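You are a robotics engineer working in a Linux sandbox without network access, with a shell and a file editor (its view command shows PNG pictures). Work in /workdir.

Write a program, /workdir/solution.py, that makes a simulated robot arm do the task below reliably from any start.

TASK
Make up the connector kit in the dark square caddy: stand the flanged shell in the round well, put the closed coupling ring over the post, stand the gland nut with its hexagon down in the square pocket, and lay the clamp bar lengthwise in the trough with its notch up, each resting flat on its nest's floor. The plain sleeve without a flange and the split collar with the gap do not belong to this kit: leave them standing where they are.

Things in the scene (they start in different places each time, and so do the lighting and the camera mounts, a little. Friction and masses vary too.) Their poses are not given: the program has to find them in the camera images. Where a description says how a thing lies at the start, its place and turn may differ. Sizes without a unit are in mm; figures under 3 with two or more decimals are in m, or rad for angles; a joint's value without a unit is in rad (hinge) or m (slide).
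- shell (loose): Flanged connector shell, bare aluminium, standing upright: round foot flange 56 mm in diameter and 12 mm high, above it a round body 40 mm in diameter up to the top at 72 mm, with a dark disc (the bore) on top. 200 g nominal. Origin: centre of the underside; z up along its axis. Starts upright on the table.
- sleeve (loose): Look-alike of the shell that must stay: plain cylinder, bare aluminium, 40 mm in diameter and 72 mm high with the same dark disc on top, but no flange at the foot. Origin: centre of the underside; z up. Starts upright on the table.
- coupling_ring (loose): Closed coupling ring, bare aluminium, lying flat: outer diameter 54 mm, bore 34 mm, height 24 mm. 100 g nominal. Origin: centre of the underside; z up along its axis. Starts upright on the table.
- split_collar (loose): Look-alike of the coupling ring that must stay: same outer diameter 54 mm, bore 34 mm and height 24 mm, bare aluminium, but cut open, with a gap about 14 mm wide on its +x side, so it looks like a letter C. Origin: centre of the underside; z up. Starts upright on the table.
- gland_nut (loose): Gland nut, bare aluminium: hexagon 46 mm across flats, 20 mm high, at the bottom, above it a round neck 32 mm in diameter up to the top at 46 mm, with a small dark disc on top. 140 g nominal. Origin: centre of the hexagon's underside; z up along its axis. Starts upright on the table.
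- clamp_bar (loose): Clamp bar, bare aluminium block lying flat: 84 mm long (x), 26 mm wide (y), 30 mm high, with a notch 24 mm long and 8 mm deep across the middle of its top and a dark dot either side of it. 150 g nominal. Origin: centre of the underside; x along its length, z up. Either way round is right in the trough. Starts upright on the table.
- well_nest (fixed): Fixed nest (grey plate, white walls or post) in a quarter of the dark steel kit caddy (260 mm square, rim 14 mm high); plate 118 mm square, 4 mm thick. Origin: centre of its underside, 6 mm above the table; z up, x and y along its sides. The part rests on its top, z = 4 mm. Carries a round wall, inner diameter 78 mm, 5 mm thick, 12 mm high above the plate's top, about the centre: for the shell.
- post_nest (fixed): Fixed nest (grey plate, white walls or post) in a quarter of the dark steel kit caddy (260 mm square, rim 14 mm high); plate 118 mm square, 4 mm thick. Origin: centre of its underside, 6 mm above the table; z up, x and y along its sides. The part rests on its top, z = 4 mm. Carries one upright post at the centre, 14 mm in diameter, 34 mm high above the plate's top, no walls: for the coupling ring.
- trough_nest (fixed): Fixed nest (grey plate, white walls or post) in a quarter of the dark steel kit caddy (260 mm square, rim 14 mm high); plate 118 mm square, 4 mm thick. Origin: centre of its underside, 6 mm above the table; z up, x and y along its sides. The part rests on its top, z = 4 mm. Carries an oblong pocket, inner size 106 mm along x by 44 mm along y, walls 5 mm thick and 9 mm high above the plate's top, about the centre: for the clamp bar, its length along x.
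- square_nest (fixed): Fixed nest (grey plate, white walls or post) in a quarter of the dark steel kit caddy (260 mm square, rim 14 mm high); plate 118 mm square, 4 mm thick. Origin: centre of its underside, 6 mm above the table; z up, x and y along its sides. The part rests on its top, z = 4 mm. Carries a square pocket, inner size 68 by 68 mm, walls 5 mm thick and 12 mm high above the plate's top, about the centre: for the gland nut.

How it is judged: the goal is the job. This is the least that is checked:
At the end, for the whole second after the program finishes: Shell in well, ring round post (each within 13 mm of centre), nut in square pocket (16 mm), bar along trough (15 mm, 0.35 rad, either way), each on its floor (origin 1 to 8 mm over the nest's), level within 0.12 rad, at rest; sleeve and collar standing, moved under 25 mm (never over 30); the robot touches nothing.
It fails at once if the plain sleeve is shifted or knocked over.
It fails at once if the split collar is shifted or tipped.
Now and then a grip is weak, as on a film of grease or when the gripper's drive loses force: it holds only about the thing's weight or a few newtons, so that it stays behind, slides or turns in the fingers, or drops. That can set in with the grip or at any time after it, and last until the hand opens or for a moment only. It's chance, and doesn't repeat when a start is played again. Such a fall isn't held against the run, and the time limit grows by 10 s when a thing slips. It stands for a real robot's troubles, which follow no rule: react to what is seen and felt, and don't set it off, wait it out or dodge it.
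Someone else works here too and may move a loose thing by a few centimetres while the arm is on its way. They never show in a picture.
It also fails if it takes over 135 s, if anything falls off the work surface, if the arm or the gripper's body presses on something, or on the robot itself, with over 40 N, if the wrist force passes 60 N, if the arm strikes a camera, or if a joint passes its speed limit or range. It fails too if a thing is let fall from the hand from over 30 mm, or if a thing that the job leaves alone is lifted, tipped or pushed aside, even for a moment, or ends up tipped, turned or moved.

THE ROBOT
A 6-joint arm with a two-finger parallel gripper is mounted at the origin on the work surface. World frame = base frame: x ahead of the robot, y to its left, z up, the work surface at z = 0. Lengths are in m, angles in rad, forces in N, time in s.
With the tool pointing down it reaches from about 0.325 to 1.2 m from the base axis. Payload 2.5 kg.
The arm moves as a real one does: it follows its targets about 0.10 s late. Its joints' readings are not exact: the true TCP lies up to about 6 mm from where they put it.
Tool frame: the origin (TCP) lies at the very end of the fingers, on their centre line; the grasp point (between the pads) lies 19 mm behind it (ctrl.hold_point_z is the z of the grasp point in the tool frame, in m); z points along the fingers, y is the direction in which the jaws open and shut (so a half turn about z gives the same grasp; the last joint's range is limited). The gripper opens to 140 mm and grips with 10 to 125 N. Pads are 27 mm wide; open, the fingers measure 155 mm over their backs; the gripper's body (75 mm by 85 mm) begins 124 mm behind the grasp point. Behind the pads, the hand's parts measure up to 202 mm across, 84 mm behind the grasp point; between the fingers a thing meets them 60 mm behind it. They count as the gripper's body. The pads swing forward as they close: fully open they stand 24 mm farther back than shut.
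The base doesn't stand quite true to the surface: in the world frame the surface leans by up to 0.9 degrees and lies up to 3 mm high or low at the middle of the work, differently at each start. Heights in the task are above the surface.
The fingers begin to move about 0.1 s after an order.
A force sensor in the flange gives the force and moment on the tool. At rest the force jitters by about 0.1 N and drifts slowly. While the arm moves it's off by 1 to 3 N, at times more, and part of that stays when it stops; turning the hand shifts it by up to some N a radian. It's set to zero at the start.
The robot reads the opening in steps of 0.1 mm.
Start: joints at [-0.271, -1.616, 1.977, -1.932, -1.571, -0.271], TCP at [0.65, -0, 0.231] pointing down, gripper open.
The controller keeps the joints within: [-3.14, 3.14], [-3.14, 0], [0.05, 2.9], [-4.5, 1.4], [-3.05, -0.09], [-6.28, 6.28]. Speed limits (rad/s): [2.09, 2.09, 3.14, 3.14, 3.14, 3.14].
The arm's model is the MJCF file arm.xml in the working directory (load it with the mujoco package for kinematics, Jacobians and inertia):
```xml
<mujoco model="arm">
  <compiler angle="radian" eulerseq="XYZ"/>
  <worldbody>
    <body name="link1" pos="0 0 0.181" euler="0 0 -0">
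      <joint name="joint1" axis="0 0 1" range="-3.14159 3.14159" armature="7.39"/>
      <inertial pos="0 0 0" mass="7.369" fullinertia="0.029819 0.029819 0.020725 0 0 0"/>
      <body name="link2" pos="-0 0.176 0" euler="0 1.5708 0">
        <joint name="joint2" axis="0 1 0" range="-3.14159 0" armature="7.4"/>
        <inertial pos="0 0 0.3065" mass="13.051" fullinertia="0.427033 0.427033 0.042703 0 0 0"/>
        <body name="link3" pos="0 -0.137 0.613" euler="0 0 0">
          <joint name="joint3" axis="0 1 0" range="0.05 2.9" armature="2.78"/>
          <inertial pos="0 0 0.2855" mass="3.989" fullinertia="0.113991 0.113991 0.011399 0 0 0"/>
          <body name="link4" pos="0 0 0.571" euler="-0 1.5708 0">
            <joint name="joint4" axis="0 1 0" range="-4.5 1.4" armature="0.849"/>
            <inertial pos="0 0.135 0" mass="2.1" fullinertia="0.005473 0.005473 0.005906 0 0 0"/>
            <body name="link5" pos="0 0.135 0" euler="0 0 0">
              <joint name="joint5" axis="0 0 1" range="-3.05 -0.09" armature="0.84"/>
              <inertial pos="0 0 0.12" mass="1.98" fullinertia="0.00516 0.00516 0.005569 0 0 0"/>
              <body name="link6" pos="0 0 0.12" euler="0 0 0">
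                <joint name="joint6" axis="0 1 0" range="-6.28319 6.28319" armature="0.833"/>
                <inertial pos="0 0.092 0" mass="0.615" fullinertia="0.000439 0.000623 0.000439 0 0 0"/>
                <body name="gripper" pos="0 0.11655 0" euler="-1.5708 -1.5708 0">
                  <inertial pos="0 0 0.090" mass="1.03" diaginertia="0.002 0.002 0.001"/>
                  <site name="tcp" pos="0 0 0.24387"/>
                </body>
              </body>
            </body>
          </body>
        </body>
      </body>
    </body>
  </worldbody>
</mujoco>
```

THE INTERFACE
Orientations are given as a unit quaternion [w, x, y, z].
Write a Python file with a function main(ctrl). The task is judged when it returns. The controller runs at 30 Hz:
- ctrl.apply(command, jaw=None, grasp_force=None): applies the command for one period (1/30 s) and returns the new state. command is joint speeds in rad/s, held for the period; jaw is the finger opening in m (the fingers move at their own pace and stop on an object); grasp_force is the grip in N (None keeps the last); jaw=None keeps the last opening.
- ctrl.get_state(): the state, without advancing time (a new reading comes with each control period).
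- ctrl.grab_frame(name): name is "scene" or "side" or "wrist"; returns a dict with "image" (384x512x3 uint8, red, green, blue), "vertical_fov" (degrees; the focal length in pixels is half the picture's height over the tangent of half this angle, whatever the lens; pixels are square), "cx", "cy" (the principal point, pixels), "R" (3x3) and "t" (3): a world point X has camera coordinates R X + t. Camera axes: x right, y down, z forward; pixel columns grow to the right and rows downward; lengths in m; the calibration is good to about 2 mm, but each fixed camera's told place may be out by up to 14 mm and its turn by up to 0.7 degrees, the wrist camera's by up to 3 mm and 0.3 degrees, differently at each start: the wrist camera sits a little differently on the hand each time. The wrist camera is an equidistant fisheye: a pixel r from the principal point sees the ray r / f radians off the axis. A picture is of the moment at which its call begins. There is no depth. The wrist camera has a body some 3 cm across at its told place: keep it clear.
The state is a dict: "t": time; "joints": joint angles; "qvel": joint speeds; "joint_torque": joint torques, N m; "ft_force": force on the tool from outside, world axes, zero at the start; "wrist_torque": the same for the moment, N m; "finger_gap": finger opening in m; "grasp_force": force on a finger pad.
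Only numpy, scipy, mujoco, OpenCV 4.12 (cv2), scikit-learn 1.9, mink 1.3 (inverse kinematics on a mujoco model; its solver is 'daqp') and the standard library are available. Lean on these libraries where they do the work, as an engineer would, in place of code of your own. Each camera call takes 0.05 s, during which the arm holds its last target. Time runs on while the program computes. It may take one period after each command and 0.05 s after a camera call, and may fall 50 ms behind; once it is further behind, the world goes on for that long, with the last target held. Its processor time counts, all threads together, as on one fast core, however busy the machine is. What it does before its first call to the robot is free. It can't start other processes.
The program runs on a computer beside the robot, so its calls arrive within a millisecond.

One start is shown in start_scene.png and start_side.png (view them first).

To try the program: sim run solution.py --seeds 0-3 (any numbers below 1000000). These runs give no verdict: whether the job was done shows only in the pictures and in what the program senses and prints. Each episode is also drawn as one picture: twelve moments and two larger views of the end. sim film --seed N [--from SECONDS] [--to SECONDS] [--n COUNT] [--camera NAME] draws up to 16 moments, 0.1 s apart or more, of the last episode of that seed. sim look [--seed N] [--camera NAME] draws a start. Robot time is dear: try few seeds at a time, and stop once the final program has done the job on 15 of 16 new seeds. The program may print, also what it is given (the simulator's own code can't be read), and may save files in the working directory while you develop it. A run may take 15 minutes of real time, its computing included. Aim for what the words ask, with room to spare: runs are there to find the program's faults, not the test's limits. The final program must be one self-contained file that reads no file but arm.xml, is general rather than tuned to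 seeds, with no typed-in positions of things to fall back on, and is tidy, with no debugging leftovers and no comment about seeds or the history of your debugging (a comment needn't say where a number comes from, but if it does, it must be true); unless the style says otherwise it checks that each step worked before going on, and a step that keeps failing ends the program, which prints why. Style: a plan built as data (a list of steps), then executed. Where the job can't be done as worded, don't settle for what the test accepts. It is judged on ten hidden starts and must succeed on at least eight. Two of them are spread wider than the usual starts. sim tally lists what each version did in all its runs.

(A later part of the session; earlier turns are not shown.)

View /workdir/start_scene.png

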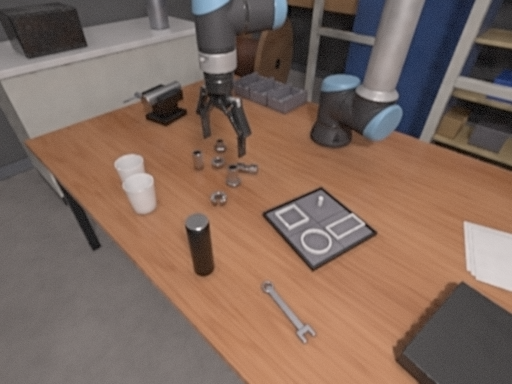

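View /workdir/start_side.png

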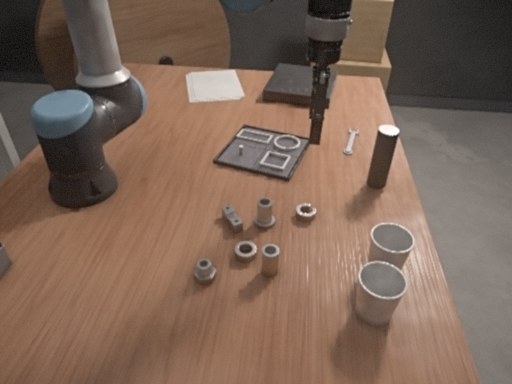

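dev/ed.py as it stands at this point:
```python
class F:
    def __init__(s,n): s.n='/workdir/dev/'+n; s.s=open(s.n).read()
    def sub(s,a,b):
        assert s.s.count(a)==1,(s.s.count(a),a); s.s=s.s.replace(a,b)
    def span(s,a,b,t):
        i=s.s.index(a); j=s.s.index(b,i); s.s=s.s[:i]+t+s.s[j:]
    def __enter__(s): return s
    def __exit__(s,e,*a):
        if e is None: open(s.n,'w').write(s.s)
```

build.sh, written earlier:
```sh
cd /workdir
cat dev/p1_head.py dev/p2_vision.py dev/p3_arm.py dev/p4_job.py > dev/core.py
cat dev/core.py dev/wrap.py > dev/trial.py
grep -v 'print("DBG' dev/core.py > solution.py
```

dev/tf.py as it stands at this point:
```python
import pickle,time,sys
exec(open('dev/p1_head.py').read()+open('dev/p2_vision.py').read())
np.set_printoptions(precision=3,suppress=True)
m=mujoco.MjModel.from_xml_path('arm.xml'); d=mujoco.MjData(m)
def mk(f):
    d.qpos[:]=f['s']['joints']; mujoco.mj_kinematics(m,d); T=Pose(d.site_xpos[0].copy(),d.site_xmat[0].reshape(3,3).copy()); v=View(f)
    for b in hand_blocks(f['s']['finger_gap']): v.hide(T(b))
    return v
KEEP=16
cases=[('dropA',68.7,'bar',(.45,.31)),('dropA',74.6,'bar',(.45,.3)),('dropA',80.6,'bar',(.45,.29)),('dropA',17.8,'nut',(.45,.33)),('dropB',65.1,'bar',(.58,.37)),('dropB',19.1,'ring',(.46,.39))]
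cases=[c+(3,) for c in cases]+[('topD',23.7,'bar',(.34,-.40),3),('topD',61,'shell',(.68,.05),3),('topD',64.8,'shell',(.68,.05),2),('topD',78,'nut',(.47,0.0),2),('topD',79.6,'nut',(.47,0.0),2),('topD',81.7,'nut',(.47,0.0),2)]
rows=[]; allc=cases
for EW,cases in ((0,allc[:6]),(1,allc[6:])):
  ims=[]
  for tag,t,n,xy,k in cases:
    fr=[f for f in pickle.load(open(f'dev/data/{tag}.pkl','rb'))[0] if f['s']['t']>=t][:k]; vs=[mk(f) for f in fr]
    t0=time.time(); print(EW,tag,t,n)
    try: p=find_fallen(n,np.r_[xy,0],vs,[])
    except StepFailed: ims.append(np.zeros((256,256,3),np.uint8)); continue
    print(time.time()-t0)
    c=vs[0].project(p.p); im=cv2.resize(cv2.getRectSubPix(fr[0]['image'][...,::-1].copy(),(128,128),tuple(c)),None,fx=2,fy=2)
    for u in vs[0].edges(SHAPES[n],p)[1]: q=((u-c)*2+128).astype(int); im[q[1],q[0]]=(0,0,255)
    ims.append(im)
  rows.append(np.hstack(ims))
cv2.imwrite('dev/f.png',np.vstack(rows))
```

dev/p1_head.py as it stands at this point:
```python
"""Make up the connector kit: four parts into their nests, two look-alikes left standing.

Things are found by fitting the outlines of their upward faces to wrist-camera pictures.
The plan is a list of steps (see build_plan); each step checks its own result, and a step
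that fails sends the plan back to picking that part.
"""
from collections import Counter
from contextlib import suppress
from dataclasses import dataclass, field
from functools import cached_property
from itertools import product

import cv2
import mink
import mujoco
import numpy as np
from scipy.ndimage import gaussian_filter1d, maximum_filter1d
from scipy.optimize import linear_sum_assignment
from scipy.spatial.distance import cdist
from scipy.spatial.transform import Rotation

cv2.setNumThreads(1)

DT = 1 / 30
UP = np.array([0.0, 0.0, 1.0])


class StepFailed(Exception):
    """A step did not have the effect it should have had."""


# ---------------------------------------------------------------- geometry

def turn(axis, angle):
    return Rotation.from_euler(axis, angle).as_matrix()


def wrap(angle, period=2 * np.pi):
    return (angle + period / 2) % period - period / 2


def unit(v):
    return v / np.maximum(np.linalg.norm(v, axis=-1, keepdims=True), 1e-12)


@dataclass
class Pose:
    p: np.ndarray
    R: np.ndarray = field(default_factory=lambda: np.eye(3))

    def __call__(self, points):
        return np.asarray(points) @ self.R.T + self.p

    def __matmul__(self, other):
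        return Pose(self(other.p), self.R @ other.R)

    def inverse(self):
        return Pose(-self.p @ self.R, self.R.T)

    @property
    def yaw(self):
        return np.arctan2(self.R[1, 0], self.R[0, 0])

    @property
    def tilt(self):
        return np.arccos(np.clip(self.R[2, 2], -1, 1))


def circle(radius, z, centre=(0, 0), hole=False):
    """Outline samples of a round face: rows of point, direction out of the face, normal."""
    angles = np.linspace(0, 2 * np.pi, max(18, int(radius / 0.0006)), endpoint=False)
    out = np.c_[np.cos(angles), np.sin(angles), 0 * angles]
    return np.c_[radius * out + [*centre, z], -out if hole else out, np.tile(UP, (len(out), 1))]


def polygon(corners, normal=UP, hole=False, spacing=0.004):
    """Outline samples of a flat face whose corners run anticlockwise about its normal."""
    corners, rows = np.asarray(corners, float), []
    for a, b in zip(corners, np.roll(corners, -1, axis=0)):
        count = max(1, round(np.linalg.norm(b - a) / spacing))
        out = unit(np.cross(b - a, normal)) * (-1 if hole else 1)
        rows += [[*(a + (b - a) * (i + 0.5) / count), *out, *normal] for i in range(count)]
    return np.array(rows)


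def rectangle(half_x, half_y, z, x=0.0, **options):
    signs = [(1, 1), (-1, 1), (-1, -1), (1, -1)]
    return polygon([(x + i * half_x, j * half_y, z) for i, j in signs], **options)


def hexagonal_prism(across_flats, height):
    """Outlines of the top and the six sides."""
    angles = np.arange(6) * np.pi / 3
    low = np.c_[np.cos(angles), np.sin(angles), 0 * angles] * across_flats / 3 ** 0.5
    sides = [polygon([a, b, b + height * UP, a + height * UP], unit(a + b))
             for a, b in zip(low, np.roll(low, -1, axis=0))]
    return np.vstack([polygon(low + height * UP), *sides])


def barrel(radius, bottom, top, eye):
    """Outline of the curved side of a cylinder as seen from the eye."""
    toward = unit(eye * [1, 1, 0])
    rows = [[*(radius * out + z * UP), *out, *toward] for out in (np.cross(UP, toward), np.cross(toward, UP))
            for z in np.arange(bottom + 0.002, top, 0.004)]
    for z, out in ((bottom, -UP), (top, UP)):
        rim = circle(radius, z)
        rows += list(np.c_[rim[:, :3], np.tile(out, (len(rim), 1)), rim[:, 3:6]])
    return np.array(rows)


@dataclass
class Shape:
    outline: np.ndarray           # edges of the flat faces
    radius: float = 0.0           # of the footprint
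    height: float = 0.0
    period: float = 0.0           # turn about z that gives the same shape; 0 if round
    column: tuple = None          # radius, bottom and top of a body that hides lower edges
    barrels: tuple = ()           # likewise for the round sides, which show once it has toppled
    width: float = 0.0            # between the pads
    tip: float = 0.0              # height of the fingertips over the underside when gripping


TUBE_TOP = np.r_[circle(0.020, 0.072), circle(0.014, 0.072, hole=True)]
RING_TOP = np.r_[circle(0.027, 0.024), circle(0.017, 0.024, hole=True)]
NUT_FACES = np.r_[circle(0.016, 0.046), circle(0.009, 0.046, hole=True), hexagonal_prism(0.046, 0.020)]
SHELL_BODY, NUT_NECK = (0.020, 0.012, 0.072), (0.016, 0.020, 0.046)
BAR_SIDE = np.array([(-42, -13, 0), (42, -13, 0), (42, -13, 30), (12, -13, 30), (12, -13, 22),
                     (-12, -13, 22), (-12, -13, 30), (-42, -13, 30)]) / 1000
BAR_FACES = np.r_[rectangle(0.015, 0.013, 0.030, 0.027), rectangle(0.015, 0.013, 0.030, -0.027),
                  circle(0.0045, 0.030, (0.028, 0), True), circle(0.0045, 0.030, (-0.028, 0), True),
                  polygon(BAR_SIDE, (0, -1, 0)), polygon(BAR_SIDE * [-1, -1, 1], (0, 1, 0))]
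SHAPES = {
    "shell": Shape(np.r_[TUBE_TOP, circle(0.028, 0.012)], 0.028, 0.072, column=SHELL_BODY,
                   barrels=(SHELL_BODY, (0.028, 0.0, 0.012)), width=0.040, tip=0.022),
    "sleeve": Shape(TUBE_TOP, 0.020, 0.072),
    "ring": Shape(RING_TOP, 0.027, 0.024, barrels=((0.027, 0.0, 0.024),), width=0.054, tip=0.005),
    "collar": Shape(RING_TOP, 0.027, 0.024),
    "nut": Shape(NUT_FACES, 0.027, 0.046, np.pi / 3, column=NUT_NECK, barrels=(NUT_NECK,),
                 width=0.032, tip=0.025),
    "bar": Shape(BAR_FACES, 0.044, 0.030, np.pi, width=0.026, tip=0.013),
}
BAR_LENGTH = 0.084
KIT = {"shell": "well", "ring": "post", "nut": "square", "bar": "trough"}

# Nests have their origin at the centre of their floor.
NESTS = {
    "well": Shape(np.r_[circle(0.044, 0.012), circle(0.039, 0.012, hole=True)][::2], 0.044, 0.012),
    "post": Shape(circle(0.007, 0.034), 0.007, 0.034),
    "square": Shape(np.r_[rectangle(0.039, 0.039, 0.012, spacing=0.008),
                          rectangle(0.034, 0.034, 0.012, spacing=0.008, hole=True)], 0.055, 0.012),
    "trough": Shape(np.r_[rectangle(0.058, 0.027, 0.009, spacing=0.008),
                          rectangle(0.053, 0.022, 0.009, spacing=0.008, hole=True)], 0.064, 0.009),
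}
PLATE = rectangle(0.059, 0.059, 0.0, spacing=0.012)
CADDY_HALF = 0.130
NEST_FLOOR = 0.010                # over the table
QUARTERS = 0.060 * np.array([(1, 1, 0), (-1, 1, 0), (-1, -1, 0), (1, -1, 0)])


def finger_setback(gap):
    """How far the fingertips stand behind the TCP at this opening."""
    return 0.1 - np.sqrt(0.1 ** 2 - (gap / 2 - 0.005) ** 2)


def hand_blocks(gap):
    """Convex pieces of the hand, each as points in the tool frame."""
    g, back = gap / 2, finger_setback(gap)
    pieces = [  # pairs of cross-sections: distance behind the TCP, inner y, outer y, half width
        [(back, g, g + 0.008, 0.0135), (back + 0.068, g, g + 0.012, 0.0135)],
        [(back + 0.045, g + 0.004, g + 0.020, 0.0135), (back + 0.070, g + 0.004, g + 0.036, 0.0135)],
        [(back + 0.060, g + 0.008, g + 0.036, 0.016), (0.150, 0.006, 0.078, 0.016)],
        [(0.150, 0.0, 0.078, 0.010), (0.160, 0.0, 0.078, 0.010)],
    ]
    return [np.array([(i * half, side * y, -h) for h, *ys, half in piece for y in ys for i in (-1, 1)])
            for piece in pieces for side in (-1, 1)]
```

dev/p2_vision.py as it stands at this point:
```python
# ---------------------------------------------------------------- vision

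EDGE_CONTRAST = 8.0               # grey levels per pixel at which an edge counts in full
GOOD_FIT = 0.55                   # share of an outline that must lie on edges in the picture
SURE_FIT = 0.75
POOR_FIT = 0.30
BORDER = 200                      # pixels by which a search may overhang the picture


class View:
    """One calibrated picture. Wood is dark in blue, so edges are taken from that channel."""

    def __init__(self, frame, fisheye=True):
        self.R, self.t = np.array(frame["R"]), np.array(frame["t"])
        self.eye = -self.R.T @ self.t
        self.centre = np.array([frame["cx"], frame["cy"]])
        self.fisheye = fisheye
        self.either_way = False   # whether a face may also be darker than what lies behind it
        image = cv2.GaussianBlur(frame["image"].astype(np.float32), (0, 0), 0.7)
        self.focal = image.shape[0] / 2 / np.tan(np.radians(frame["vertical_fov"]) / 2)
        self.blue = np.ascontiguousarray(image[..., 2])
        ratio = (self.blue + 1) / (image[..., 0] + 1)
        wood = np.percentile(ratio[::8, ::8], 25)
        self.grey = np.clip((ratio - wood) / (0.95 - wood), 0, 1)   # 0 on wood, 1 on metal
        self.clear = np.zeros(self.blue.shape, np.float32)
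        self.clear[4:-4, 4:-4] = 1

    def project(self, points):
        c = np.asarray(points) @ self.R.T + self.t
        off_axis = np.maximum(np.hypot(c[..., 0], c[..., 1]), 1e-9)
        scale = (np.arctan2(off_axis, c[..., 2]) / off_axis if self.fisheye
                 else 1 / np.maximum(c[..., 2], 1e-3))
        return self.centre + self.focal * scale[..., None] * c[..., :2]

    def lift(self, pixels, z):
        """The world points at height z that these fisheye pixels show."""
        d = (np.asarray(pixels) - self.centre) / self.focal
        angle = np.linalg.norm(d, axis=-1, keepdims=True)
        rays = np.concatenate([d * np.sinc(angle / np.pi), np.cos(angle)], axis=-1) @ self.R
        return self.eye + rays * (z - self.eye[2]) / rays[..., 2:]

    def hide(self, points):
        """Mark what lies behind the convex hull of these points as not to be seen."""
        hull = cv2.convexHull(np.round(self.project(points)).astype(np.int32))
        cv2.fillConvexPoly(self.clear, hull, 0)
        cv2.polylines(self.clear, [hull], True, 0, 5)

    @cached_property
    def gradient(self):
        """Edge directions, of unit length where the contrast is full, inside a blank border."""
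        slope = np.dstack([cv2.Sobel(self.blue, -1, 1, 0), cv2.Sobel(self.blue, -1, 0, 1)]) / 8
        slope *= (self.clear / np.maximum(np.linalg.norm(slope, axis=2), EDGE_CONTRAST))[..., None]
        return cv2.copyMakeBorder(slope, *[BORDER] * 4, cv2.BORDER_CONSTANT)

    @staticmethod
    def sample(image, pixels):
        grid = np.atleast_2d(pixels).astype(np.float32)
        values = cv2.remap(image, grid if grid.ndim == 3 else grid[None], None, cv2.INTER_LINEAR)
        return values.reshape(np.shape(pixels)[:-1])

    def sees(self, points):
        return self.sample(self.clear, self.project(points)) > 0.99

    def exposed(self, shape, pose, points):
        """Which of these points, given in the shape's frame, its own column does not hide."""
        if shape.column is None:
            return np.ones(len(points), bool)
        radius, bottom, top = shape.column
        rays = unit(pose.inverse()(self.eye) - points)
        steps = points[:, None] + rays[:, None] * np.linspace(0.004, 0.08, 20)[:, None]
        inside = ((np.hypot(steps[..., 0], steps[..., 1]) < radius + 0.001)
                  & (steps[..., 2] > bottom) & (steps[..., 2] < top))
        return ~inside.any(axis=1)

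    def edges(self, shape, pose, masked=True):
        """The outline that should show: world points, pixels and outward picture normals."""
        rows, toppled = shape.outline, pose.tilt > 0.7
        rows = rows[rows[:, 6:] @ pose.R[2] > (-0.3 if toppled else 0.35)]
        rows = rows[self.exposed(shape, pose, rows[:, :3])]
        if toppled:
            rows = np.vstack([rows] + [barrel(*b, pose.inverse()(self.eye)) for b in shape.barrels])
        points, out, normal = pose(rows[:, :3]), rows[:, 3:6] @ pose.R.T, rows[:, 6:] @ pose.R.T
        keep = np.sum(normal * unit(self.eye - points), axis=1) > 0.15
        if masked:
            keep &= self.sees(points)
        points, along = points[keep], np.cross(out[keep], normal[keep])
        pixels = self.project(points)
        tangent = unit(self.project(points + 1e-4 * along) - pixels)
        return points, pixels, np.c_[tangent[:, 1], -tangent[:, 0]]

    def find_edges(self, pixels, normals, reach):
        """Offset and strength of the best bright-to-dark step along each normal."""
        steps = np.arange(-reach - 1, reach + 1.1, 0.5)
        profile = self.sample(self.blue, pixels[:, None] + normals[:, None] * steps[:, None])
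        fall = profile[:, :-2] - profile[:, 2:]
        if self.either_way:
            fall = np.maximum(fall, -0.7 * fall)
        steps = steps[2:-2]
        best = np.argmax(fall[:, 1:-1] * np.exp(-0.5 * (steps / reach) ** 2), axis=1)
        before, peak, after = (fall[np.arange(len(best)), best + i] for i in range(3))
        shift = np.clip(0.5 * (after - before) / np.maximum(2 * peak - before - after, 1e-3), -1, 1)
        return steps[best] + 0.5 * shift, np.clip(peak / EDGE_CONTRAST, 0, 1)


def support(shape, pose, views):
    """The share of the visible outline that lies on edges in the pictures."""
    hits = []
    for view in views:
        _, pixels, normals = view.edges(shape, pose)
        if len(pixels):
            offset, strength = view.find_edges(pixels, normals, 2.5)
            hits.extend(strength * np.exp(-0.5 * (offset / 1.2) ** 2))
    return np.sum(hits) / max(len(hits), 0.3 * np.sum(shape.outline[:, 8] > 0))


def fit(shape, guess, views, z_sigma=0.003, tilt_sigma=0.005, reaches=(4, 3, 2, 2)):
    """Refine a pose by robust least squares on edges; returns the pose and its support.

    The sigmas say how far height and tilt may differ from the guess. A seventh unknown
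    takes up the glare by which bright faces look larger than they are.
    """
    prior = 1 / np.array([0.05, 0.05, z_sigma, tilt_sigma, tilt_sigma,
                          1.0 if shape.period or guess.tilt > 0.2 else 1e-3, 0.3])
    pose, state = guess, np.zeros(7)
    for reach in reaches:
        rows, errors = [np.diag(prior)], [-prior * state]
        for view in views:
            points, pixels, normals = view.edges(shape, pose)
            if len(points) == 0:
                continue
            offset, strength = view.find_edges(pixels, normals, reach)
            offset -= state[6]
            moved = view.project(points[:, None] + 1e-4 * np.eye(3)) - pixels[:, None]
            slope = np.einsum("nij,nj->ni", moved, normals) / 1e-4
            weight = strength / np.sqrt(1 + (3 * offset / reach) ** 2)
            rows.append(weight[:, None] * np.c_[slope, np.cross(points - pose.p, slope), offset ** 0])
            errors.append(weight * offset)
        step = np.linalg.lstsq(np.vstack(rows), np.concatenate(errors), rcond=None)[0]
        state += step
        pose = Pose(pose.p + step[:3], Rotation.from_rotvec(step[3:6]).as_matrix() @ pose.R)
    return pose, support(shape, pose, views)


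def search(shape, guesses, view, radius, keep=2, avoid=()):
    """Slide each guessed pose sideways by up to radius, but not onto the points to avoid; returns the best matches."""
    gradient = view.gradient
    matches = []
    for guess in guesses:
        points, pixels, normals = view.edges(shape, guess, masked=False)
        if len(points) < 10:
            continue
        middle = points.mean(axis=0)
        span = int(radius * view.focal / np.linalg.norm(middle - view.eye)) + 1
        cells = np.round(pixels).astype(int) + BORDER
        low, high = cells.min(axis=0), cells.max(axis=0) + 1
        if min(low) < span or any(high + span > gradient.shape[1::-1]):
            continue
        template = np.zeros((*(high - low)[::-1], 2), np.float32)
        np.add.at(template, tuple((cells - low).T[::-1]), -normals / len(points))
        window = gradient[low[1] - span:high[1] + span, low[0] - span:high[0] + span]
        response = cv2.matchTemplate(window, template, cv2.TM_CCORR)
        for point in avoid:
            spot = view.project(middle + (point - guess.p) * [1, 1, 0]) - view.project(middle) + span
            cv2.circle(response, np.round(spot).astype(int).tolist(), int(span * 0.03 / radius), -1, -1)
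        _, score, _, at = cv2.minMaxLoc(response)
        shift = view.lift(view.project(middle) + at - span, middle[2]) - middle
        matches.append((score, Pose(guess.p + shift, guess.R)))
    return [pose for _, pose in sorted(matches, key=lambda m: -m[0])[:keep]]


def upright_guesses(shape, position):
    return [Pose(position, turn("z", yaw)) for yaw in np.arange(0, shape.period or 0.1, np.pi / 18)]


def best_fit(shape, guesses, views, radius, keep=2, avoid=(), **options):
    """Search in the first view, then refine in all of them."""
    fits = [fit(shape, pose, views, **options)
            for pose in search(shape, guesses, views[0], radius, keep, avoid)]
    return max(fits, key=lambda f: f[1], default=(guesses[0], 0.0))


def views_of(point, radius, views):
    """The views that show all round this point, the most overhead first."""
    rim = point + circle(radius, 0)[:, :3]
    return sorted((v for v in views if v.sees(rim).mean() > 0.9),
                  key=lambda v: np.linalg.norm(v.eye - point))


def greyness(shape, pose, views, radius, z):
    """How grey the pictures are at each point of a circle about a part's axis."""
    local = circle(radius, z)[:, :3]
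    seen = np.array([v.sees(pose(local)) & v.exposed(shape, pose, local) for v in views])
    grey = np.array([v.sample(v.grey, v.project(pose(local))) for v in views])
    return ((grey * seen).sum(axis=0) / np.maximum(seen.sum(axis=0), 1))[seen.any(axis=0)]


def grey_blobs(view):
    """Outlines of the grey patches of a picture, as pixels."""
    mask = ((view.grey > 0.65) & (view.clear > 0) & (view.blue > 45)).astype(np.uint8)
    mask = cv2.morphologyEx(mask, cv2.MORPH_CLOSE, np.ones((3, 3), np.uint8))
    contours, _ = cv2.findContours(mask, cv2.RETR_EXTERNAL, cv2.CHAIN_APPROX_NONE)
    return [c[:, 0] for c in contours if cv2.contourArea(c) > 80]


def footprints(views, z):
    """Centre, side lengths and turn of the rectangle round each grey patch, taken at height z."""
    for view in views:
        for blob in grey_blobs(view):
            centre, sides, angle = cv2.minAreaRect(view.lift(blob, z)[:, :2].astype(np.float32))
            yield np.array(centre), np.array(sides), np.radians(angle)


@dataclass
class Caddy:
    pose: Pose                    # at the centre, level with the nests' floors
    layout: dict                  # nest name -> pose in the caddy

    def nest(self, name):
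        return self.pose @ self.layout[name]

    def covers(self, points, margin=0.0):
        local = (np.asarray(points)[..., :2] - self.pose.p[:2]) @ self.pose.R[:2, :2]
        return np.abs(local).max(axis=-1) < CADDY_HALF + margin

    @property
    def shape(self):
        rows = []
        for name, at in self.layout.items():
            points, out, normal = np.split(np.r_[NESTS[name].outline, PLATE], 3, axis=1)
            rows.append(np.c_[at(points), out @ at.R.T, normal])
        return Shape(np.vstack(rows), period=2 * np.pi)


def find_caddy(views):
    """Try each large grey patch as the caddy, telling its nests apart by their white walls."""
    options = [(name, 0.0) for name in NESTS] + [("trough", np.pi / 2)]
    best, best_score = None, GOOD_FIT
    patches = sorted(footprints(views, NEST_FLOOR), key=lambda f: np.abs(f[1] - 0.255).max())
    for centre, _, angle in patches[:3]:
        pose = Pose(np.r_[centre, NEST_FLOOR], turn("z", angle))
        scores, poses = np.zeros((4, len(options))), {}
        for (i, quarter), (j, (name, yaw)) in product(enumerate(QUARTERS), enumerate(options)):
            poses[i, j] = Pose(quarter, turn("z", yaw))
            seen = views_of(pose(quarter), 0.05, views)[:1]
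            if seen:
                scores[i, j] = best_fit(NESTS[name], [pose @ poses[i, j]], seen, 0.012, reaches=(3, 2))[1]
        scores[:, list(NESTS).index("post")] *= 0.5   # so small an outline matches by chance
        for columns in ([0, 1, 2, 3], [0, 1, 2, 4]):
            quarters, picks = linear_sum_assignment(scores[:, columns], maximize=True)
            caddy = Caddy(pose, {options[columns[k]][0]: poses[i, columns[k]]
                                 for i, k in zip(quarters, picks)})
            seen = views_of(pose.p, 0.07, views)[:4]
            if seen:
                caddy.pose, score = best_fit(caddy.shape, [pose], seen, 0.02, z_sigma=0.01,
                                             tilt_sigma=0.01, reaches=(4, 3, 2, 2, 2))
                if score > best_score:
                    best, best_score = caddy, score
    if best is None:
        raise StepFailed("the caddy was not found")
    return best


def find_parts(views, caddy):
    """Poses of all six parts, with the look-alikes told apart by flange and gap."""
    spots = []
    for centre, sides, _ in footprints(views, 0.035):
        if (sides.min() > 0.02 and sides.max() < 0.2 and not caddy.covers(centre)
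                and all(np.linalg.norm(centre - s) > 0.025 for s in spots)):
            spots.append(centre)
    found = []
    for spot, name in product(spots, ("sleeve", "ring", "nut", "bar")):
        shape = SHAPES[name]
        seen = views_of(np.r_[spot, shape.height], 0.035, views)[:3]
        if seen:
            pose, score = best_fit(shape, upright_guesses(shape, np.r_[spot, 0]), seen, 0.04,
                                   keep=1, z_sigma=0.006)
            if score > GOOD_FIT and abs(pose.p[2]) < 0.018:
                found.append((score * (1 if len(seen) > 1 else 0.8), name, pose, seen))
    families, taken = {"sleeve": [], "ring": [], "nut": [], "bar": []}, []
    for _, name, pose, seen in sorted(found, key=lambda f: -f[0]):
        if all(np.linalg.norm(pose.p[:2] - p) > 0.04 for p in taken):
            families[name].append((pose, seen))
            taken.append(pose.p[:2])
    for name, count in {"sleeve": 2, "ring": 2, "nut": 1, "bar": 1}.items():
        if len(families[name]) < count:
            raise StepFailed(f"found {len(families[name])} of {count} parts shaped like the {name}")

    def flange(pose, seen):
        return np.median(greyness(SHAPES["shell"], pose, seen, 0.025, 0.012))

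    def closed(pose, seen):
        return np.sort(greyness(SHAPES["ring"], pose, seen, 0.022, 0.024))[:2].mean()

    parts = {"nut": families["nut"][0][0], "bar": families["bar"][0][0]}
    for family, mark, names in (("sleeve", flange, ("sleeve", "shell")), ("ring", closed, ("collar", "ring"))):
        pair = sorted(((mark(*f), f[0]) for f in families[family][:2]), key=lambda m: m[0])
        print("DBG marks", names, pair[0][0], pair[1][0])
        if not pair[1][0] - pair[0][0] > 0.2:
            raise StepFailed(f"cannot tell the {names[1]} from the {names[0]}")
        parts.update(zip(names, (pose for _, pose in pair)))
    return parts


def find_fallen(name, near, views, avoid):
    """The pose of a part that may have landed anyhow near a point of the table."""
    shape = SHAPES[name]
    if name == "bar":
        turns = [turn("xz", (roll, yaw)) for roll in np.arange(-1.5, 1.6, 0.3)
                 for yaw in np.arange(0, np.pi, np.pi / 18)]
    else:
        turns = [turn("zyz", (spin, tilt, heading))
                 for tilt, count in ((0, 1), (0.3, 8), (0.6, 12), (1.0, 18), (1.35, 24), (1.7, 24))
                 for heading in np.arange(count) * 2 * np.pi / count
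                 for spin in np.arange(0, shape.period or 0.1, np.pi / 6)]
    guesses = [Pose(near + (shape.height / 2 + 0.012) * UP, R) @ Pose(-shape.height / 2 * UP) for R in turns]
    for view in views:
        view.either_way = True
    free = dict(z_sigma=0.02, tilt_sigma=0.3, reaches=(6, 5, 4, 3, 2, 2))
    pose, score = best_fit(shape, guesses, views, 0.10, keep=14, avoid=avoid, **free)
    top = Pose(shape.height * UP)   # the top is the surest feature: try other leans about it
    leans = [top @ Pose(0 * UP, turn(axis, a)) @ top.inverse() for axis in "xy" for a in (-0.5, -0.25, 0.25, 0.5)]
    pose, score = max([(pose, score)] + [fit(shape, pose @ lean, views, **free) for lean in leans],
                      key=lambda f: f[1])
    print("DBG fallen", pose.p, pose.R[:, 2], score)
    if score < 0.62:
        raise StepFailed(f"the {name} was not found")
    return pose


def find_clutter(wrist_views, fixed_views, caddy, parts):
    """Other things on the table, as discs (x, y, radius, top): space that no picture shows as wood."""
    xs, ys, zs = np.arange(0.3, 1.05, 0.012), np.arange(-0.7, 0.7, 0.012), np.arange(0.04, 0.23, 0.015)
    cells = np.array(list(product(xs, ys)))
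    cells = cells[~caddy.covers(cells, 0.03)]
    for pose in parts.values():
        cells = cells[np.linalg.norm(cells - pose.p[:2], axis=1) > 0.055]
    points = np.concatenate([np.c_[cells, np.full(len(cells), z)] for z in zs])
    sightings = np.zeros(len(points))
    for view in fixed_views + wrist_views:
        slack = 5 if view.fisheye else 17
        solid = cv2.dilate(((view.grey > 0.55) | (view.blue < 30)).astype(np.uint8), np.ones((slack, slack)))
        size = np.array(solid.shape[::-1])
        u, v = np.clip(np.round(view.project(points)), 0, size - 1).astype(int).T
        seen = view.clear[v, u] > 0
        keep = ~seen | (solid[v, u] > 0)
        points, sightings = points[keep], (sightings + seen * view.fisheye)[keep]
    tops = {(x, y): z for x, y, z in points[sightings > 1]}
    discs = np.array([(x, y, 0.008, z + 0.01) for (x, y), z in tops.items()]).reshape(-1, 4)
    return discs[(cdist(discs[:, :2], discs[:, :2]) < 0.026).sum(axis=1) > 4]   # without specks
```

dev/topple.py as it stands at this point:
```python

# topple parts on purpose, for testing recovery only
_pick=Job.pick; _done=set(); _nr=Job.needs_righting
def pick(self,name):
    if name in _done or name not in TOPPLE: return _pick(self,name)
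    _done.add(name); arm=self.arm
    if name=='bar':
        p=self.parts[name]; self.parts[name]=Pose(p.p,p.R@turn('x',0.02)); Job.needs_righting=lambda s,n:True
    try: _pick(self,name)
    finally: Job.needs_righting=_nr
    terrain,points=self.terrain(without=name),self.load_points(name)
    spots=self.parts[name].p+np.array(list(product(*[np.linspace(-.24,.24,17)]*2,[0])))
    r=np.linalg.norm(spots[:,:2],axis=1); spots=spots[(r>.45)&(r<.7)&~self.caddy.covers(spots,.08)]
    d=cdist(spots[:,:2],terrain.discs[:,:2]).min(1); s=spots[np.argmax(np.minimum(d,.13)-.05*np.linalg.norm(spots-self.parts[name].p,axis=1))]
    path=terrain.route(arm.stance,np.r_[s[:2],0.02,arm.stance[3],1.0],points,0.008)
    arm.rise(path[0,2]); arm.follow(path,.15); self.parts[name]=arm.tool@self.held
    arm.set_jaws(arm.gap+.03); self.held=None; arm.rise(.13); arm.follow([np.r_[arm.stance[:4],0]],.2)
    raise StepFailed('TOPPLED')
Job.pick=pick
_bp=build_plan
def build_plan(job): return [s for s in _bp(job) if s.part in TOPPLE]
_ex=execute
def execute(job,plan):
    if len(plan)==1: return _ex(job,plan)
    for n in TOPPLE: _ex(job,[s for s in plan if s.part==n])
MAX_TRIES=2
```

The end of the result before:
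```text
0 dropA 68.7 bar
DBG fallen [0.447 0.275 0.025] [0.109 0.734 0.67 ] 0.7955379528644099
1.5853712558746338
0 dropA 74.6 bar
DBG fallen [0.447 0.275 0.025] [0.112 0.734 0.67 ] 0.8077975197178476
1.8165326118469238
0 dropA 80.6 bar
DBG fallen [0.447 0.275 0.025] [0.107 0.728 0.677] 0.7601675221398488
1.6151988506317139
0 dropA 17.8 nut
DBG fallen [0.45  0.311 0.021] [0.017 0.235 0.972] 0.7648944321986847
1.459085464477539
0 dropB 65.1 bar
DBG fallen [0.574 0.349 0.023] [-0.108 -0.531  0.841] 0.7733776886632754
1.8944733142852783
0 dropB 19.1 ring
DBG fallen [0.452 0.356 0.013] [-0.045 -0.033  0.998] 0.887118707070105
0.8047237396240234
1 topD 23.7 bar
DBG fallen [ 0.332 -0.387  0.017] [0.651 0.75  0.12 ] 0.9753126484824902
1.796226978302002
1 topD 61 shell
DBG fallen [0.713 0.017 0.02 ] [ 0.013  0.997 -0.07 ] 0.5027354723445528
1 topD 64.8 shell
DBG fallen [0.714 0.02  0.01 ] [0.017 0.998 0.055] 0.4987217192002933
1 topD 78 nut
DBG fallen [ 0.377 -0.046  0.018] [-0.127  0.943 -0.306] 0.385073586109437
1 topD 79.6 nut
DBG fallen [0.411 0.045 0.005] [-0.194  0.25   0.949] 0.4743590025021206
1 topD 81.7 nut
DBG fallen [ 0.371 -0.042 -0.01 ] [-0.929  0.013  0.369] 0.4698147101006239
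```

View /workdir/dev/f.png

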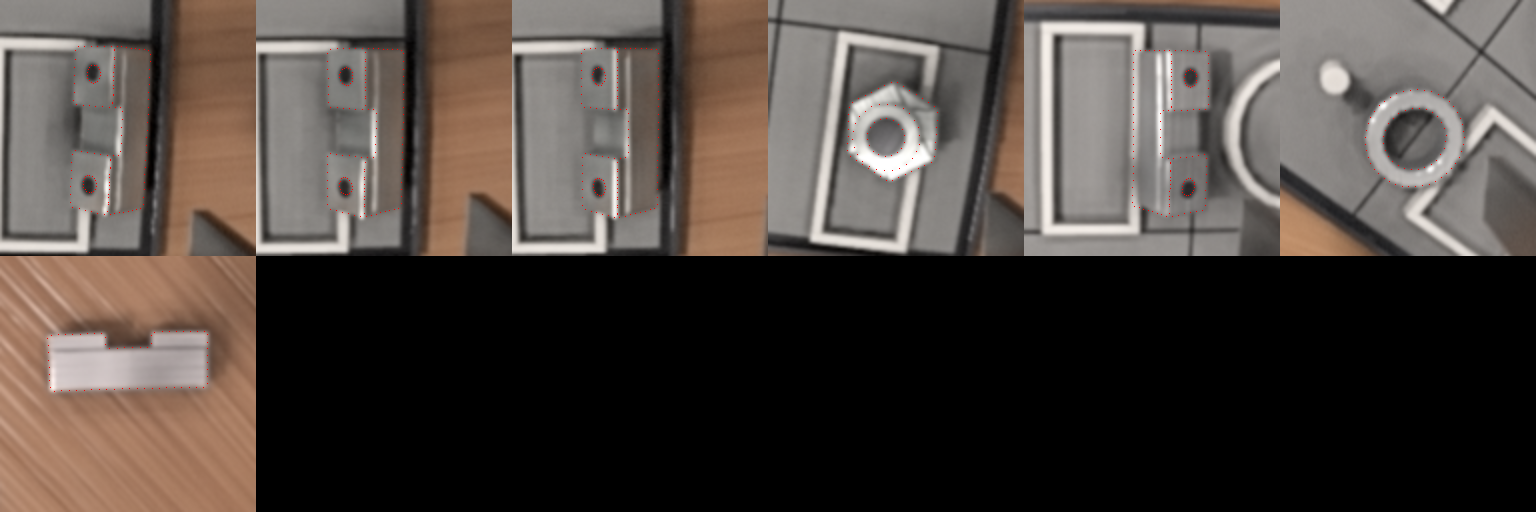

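```bash
cd /workdir; cat > dev/tl.py <<'EOF'
exec(open('dev/tf.py').read().split('KEEP=')[0])
FR=pickle.load(open('dev/data/topD.pkl','rb'))[0]; ims=[]
for t,n,px,R in ((61,'shell',(269,86),turn('y',1.7)),(79.6,'nut',(186,173),turn('zyz',(0.5,1.8,1.7)))):
    fr=[f for f in FR if f['s']['t']>=t][:2]; vs=[mk(f) for f in fr]
    for v in vs: v.either_way=True
    g=Pose(vs[0].lift(np.array(px),0.03),R); print(g.p)
    p,s=fit(SHAPES[n],g,vs,z_sigma=0.02, tilt_sigma=0.3, reaches=(6, 5, 4, 3, 2, 2)); print(p.p,p.R[:,2],s)
    for f,v in zip(fr,vs):
        c=v.project(p([0,0,.03])); im=cv2.resize(cv2.getRectSubPix(f['image'][...,::-1].copy(),(96,96),tuple(c)),None,fx=4,fy=4)
        _,uv,nn=v.edges(SHAPES[n],p); o,st=v.find_edges(uv,nn,2.5)
        for u,k in zip(uv,st*np.exp(-.5*(o/1.2)**2)): cv2.circle(im,((u-c)*4+192).astype(int).tolist(),1,(0,int(255*k),int(255*(1-k))),-1)
        ims.append(im)
    try: find_fallen(n,g.p*[1,1,0]+[.02,.01,0],vs,[])
    except StepFailed: pass
cv2.imwrite('dev/f.png',np.hstack(ims))
EOF
python dev/tl.py
```

View /workdir/dev/f.png

```text
[0.686 0.021 0.03 ]
[0.677 0.023 0.034] [ 0.991 -0.    -0.137] 0.6009479366374844
DBG fallen [0.716 0.02  0.006] [-0.011  0.998  0.07 ] 0.5162737538466207
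[0.404 0.035 0.03 ]
[0.405 0.04  0.032] [-0.146  0.948 -0.283] 0.5813526218678028
DBG fallen [0.405 0.041 0.03 ] [-0.111  0.962 -0.251] 0.6275958889543051
```

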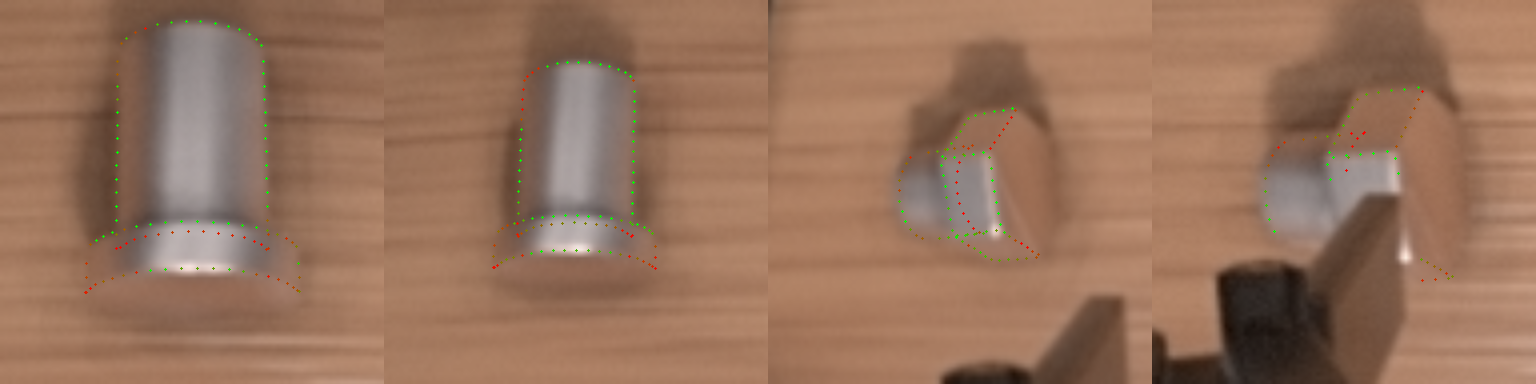

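```bash
cd /workdir/dev; python - <<'EOF'
from ed import F
with F('p1_head.py') as f:
    f.sub("for z, out in ((bottom, -UP), (top, UP)):","for z, out in [(top, UP)] + [(bottom, -UP)] * (bottom == 0):")
with F('p2_vision.py') as f:
    f.sub("    pose, score = best_fit(shape, guesses, views, 0.10, keep=14, avoid=avoid, **free)\n",'''    rough = [fit(shape, pose, views[:1], z_sigma=0.005, tilt_sigma=0.1, reaches=(5, 3, 2))
             for pose in search(shape, guesses, views[0], 0.10, 60, avoid)]
    rough.sort(key=lambda f: -f[1])
    pose, score = max((fit(shape, pose, views, **free) for pose, _ in rough[:10]),
                      key=lambda f: f[1], default=(guesses[0], 0.0))
''')
    f.sub("if score < 0.62:","if score < GOOD_FIT:")
with F('tf.py') as f:
    f.sub("(.47,0.0),2),('topD',79.6,'nut',(.47,0.0),2)","(.42,0.02),2),('topD',79.6,'nut',(.42,0.02),2)"); f.sub("(.47,0.0)","(.42,0.02)")
EOF
cd ..; OMP_NUM_THREADS=1 python dev/tf.py;  python dev/tl.py
```

```text
0 dropA 68.7 bar
DBG fallen [0.447 0.275 0.025] [0.109 0.734 0.67 ] 0.7977781763416275
1.6922893524169922
0 dropA 74.6 bar
DBG fallen [0.447 0.275 0.025] [0.108 0.733 0.672] 0.8069692135177671
1.8808245658874512
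0 dropA 80.6 bar
DBG fallen [0.447 0.275 0.025] [0.106 0.728 0.677] 0.7639421433106777
1.8371975421905518
0 dropA 17.8 nut
DBG fallen [0.45  0.311 0.021] [0.018 0.233 0.972] 0.7685498474987732
1.965092658996582
0 dropB 65.1 bar
DBG fallen [0.575 0.349 0.023] [-0.112 -0.535  0.838] 0.7745138255891534
1.8867568969726562
0 dropB 19.1 ring
DBG fallen [0.453 0.356 0.013] [-0.068 -0.019  0.998] 0.8830824102967905
0.9586329460144043
1 topD 23.7 bar
DBG fallen [ 0.332 -0.387  0.017] [0.648 0.745 0.157] 0.9763086008758521
1.7603495121002197
1 topD 61 shell
DBG fallen [0.677 0.015 0.035] [ 0.99  -0.097 -0.101] 0.5027454412660988
1 topD 64.8 shell
DBG fallen [0.676 0.015 0.037] [ 0.99  -0.096 -0.106] 0.5090600966628469
1 topD 78 nut
DBG fallen [ 0.286 -0.065  0.04 ] [ 0.837  0.493 -0.238] 0.4745529000783214
1 topD 79.6 nut
DBG fallen [0.405 0.041 0.03 ] [-0.113  0.961 -0.253] 0.6842849334337057
1.3743555545806885
1 topD 81.7 nut
DBG fallen [ 0.279 -0.065  0.024] [ 0.864  0.497 -0.076] 0.4821012013859588
[0.686 0.021 0.03 ]
[0.68  0.023 0.044] [ 0.928 -0.01  -0.372] 0.5529026135934375
DBG fallen [0.676 0.015 0.036] [ 0.99  -0.096 -0.107] 0.5083471067182239
[0.404 0.035 0.03 ]
[0.405 0.041 0.03 ] [-0.12   0.959 -0.259] 0.6765393626156943
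DBG fallen [0.405 0.041 0.031] [-0.112  0.961 -0.253] 0.6841378865842875
```

```bash
cd /workdir/dev; python - <<'EOF'
from ed import F
with F('p2_vision.py') as f:
    f.span("    top = Pose(shape.height * UP)",'    print("DBG fallen"','''    top = Pose(shape.height * UP)
    nudges = [top @ Pose(0 * UP, turn(axis, a)) @ top.inverse() for axis in "xy" for a in (-0.5, -0.2, 0.2, 0.5)]
    nudges += [Pose(shift) for shift in 0.006 * np.r_[np.eye(3), -np.eye(3)]]
    for _ in range(2):            # highlights make false edges close to the true ones
        tries = [fit(shape, pose @ nudge, views, z_sigma=0.005, tilt_sigma=0.1) for nudge in nudges]
        pose, score = max([(pose, score)] + tries, key=lambda f: f[1])
''')
    f.sub("    free = dict(z_sigma=0.02, tilt_sigma=0.3, reaches=(6, 5, 4, 3, 2, 2))\n","")
    f.sub("max((fit(shape, pose, views, **free) for pose, _ in rough[:10]),\n                      key","max((fit(shape, pose, views, z_sigma=0.02, tilt_sigma=0.3, reaches=(6, 5, 4, 3, 2, 2))\n                       for pose, _ in rough[:10]), key")
with F('topple.py') as f:
    f.sub("arm.stance[3],1.0]","arm.stance[3],0.95]"); f.sub("(r>.45)&(r<.7)","(r>.42)&(r<.6)")
    f.sub("self.held=None;","self.held=None; self.parts[name].p[2]=0;")
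EOF
cd ..; OMP_NUM_THREADS=1 python dev/tf.py | grep -A1 shell; sh dev/build.sh; sed -i 's/^TOPPLE=.*/TOPPLE=["shell","bar","nut"]/' dev/top.py; sim run dev/top.py --seeds 4 > dev/out.txt; grep -v -E "DBG (marks|caddy)" dev/out.txt | cut -c1-170
```

```text
1 topD 61 shell
DBG fallen [0.677 0.015 0.035] [ 0.99  -0.097 -0.101] 0.5027454412660988
1 topD 64.8 shell
DBG fallen [0.675 0.015 0.042] [ 0.988 -0.098 -0.12 ] 0.5151485410731044
seed 4: ran (117.29 s, 7.26 s of it while the program computed)
  peaks (forces smoothed over 0.04 s; joint_speed as a share of its limit): {'wrist_N': 9.82, 'joint_speed': 0.68}
  printed:
    DBG 7.1167 [-0.008 -0.003  0.006] [-2.193  0.689 -0.586 -0.38   1.116  0.425  0.929] [0.455 0.292 0.013] {'nut': array([ 0.524, -0.133]), 'bar': array([ 0.357, -0.414
    DBG grip shell 0.01 [0.562 0.054 0.022 0.    0.   ] 0.064
    DBG locate shell 8.8 [-0.715 -0.911  0.319] 0.91
    DBG grip shell 0.02 [ 0.561  0.054  0.022  0.    -0.002] 0.064
    DBG near [-0.344 -0.041 -0.165] 0.91
    DBG near [-0.511 -0.38  -0.09 ] 0.93
    DBG held shell 13.2 [-0.541  0.552 25.016] [-0.003  0.001 -1.   ] 0.95 0.039431
    At 17.4 s, pick failed: TOPPLED.
    DBG locate shell 18.3 [ 64.729 -17.503   2.664] 0.22
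    DBG fallen [0.483 0.013 0.038] [ 0.995 -0.065 -0.074] 0.53477140778238
    At 20.3 s, locate failed: the shell was not found.
    DBG locate shell 22.3 [ 63.127 -16.661   2.666] 0.25
    DBG fallen [0.483 0.012 0.036] [ 0.995 -0.065 -0.076] 0.5382679005219804
    At 24.3 s, locate failed: the shell was not found.
    Giving up: locate failed 2 times.
    DBG grip bar 0.74 [ 0.357 -0.414  0.018 -0.74  -0.001] 0.05
    DBG locate bar 27.2 [-1.123 -1.718 -0.602] 0.88
    DBG grip bar 2.03 [ 0.356 -0.416  0.011  0.823  0.01 ] 0.10800000000000001
    DBG near [-0.069 -2.144  0.403] 0.84
    DBG near [-0.135 -2.23   0.496] 0.81
    DBG tip 5.043688501449674
    DBG held bar 37.7 [-1.897  0.001 10.306] [ 0.01  -0.001 -1.   ] 0.8 0.08318500000000001
    At 41.5 s, pick failed: TOPPLED.
    DBG locate bar 42.3 [26.834 24.32   4.97 ] 0.41
    DBG fallen [ 0.328 -0.387  0.017] [0.666 0.732 0.143] 0.976097629015833
    DBG grip bar 2.29 [ 0.338 -0.377  0.011  0.834  0.714] 0.10800000000000001
    DBG near [-0.001  1.036 -0.191] 0.61
    DBG near [ 0.184  1.518 -0.29 ] 0.61
    DBG rival 0.56 0.87 [-3.768  0.387 -3.775]
    DBG held bar 53.5 [-13.248   0.387   4.191] [ 0.771 -0.013 -0.637] 0.87 0.083054
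    At 53.5 s, stand_up failed: the bar slipped in the fingers.
    DBG held bar 53.6 [-13.255   0.427   4.032] [ 0.772 -0.013 -0.636] 0.87 0.083054
    DBG locate bar 58.6 [-16.939  76.723 -17.223] 0.47
    DBG fallen [ 0.329 -0.388  0.017] [0.669 0.736 0.106] 0.9811232702924129
    DBG grip bar 2.27 [ 0.338 -0.378  0.011  0.834  0.732] 0.10800000000000001
    DBG near [-0.225  0.901 -0.246] 0.63
    DBG near [ 0.088  1.4   -0.273] 0.67
    DBG rival 0.64 0.88 [-3.228  0.429 -4.105]
    DBG held bar 69.7 [-10.143  -0.154   7.95 ] [ 0.672  0.006 -0.741] 0.64 0.083054
    DBG grip bar 0.69 [ 0.329 -0.387  0.023 -0.726  0.006] 0.05
    DBG locate bar 76.6 [-1.724 -0.83  -5.048] 0.88
    DBG grip bar 0.22 [ 0.327 -0.388  0.018 -0.733  0.001] 0.05
    DBG near [-0.346 -0.117  0.399] 0.81
    DBG near [-0.534 -0.171  0.497] 0.79
    DBG held bar 80.5 [-0.387  0.475 16.935] [ 0.007 -0.    -1.   ] 0.77 0.024890000000000002
    DBG route [ 0.412  0.365  0.034 -0.252 -0.007] 209 [ 0.    -0.308 -0.617 -0.925 -1.233 -1.542 -1.85   0.402 29.024 41.261 17.309]
    DBG held bar 83.6 [-0.169  0.462 16.598] [ 0.009 -0.    -1.   ] 0.82 0.024890000000000002
    DBG held bar 86.0 [-0.281  0.485 16.274] [ 0.01 -0.   -1.  ] 0.84 0.024890000000000002
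    DBG touch 0.6434368393153089
    DBG check bar 90.5 [ 0.026 -0.455  4.705] 0.015 0.96
    DBG grip nut 0.09 [ 0.524 -0.133  0.025  0.     0.001] 0.056
    DBG locate nut 92.5 [-0.464 -0.435  2.2  ] 0.83
    DBG grip nut 0.01 [ 0.524 -0.134  0.027  0.     0.001] 0.056
    DBG near [-0.559 -0.159  0.003] 0.78
    DBG near [-0.7   -0.282  0.015] 0.76
    DBG held nut 96.4 [-0.748  0.65  29.464] [-0.  0. -1.] 0.76 0.030654000000000004
    At 101.1 s, pick failed: TOPPLED.
    DBG locate nut 102.0 [-3.343 11.38   4.254] 0.79
    DBG grip nut 0.01 [ 0.375 -0.304  0.029  0.     0.001] 0.056
    DBG near [-0.364 -0.134  0.031] 0.78
    DBG near [-0.484 -0.192  0.028] 0.75
    DBG held nut 105.9 [-0.489  0.572 29.458] [-0.003 -0.    -1.   ] 0.8 0.030654000000000004
    DBG route [0.529 0.336 0.047 0.    0.003] 191 [ 0.336  0.219  0.062 -0.122 -0.35  -0.629 -0.216 15.494 21.068 21.497 21.56 ]
    DBG rival 0.73 0.74 [-0.361  0.089  3.003]
    DBG held nut 108.7 [-0.451  0.57  29.429] [-0.003 -0.    -1.   ] 0.73 0.030654000000000004
    DBG rival 0.7 0.7 [-0.683  0.325  2.674]
    DBG held nut 111.1 [-0.57   0.626 29.396] [-0.003 -0.    -1.   ] 0.7 0.030654000000000004
    DBG touch -1.302611642359841
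    DBG check nut 115.9 [ 0.749 -0.204  2.593] 0.007 0.84
    log 1ccf2
    weak [(35.71, 0.0), (35.84, 2.9), (35.98, 0.1)]
seed 4 drawn, picture: /workdir/pics/film_17_4.png
1 run
```

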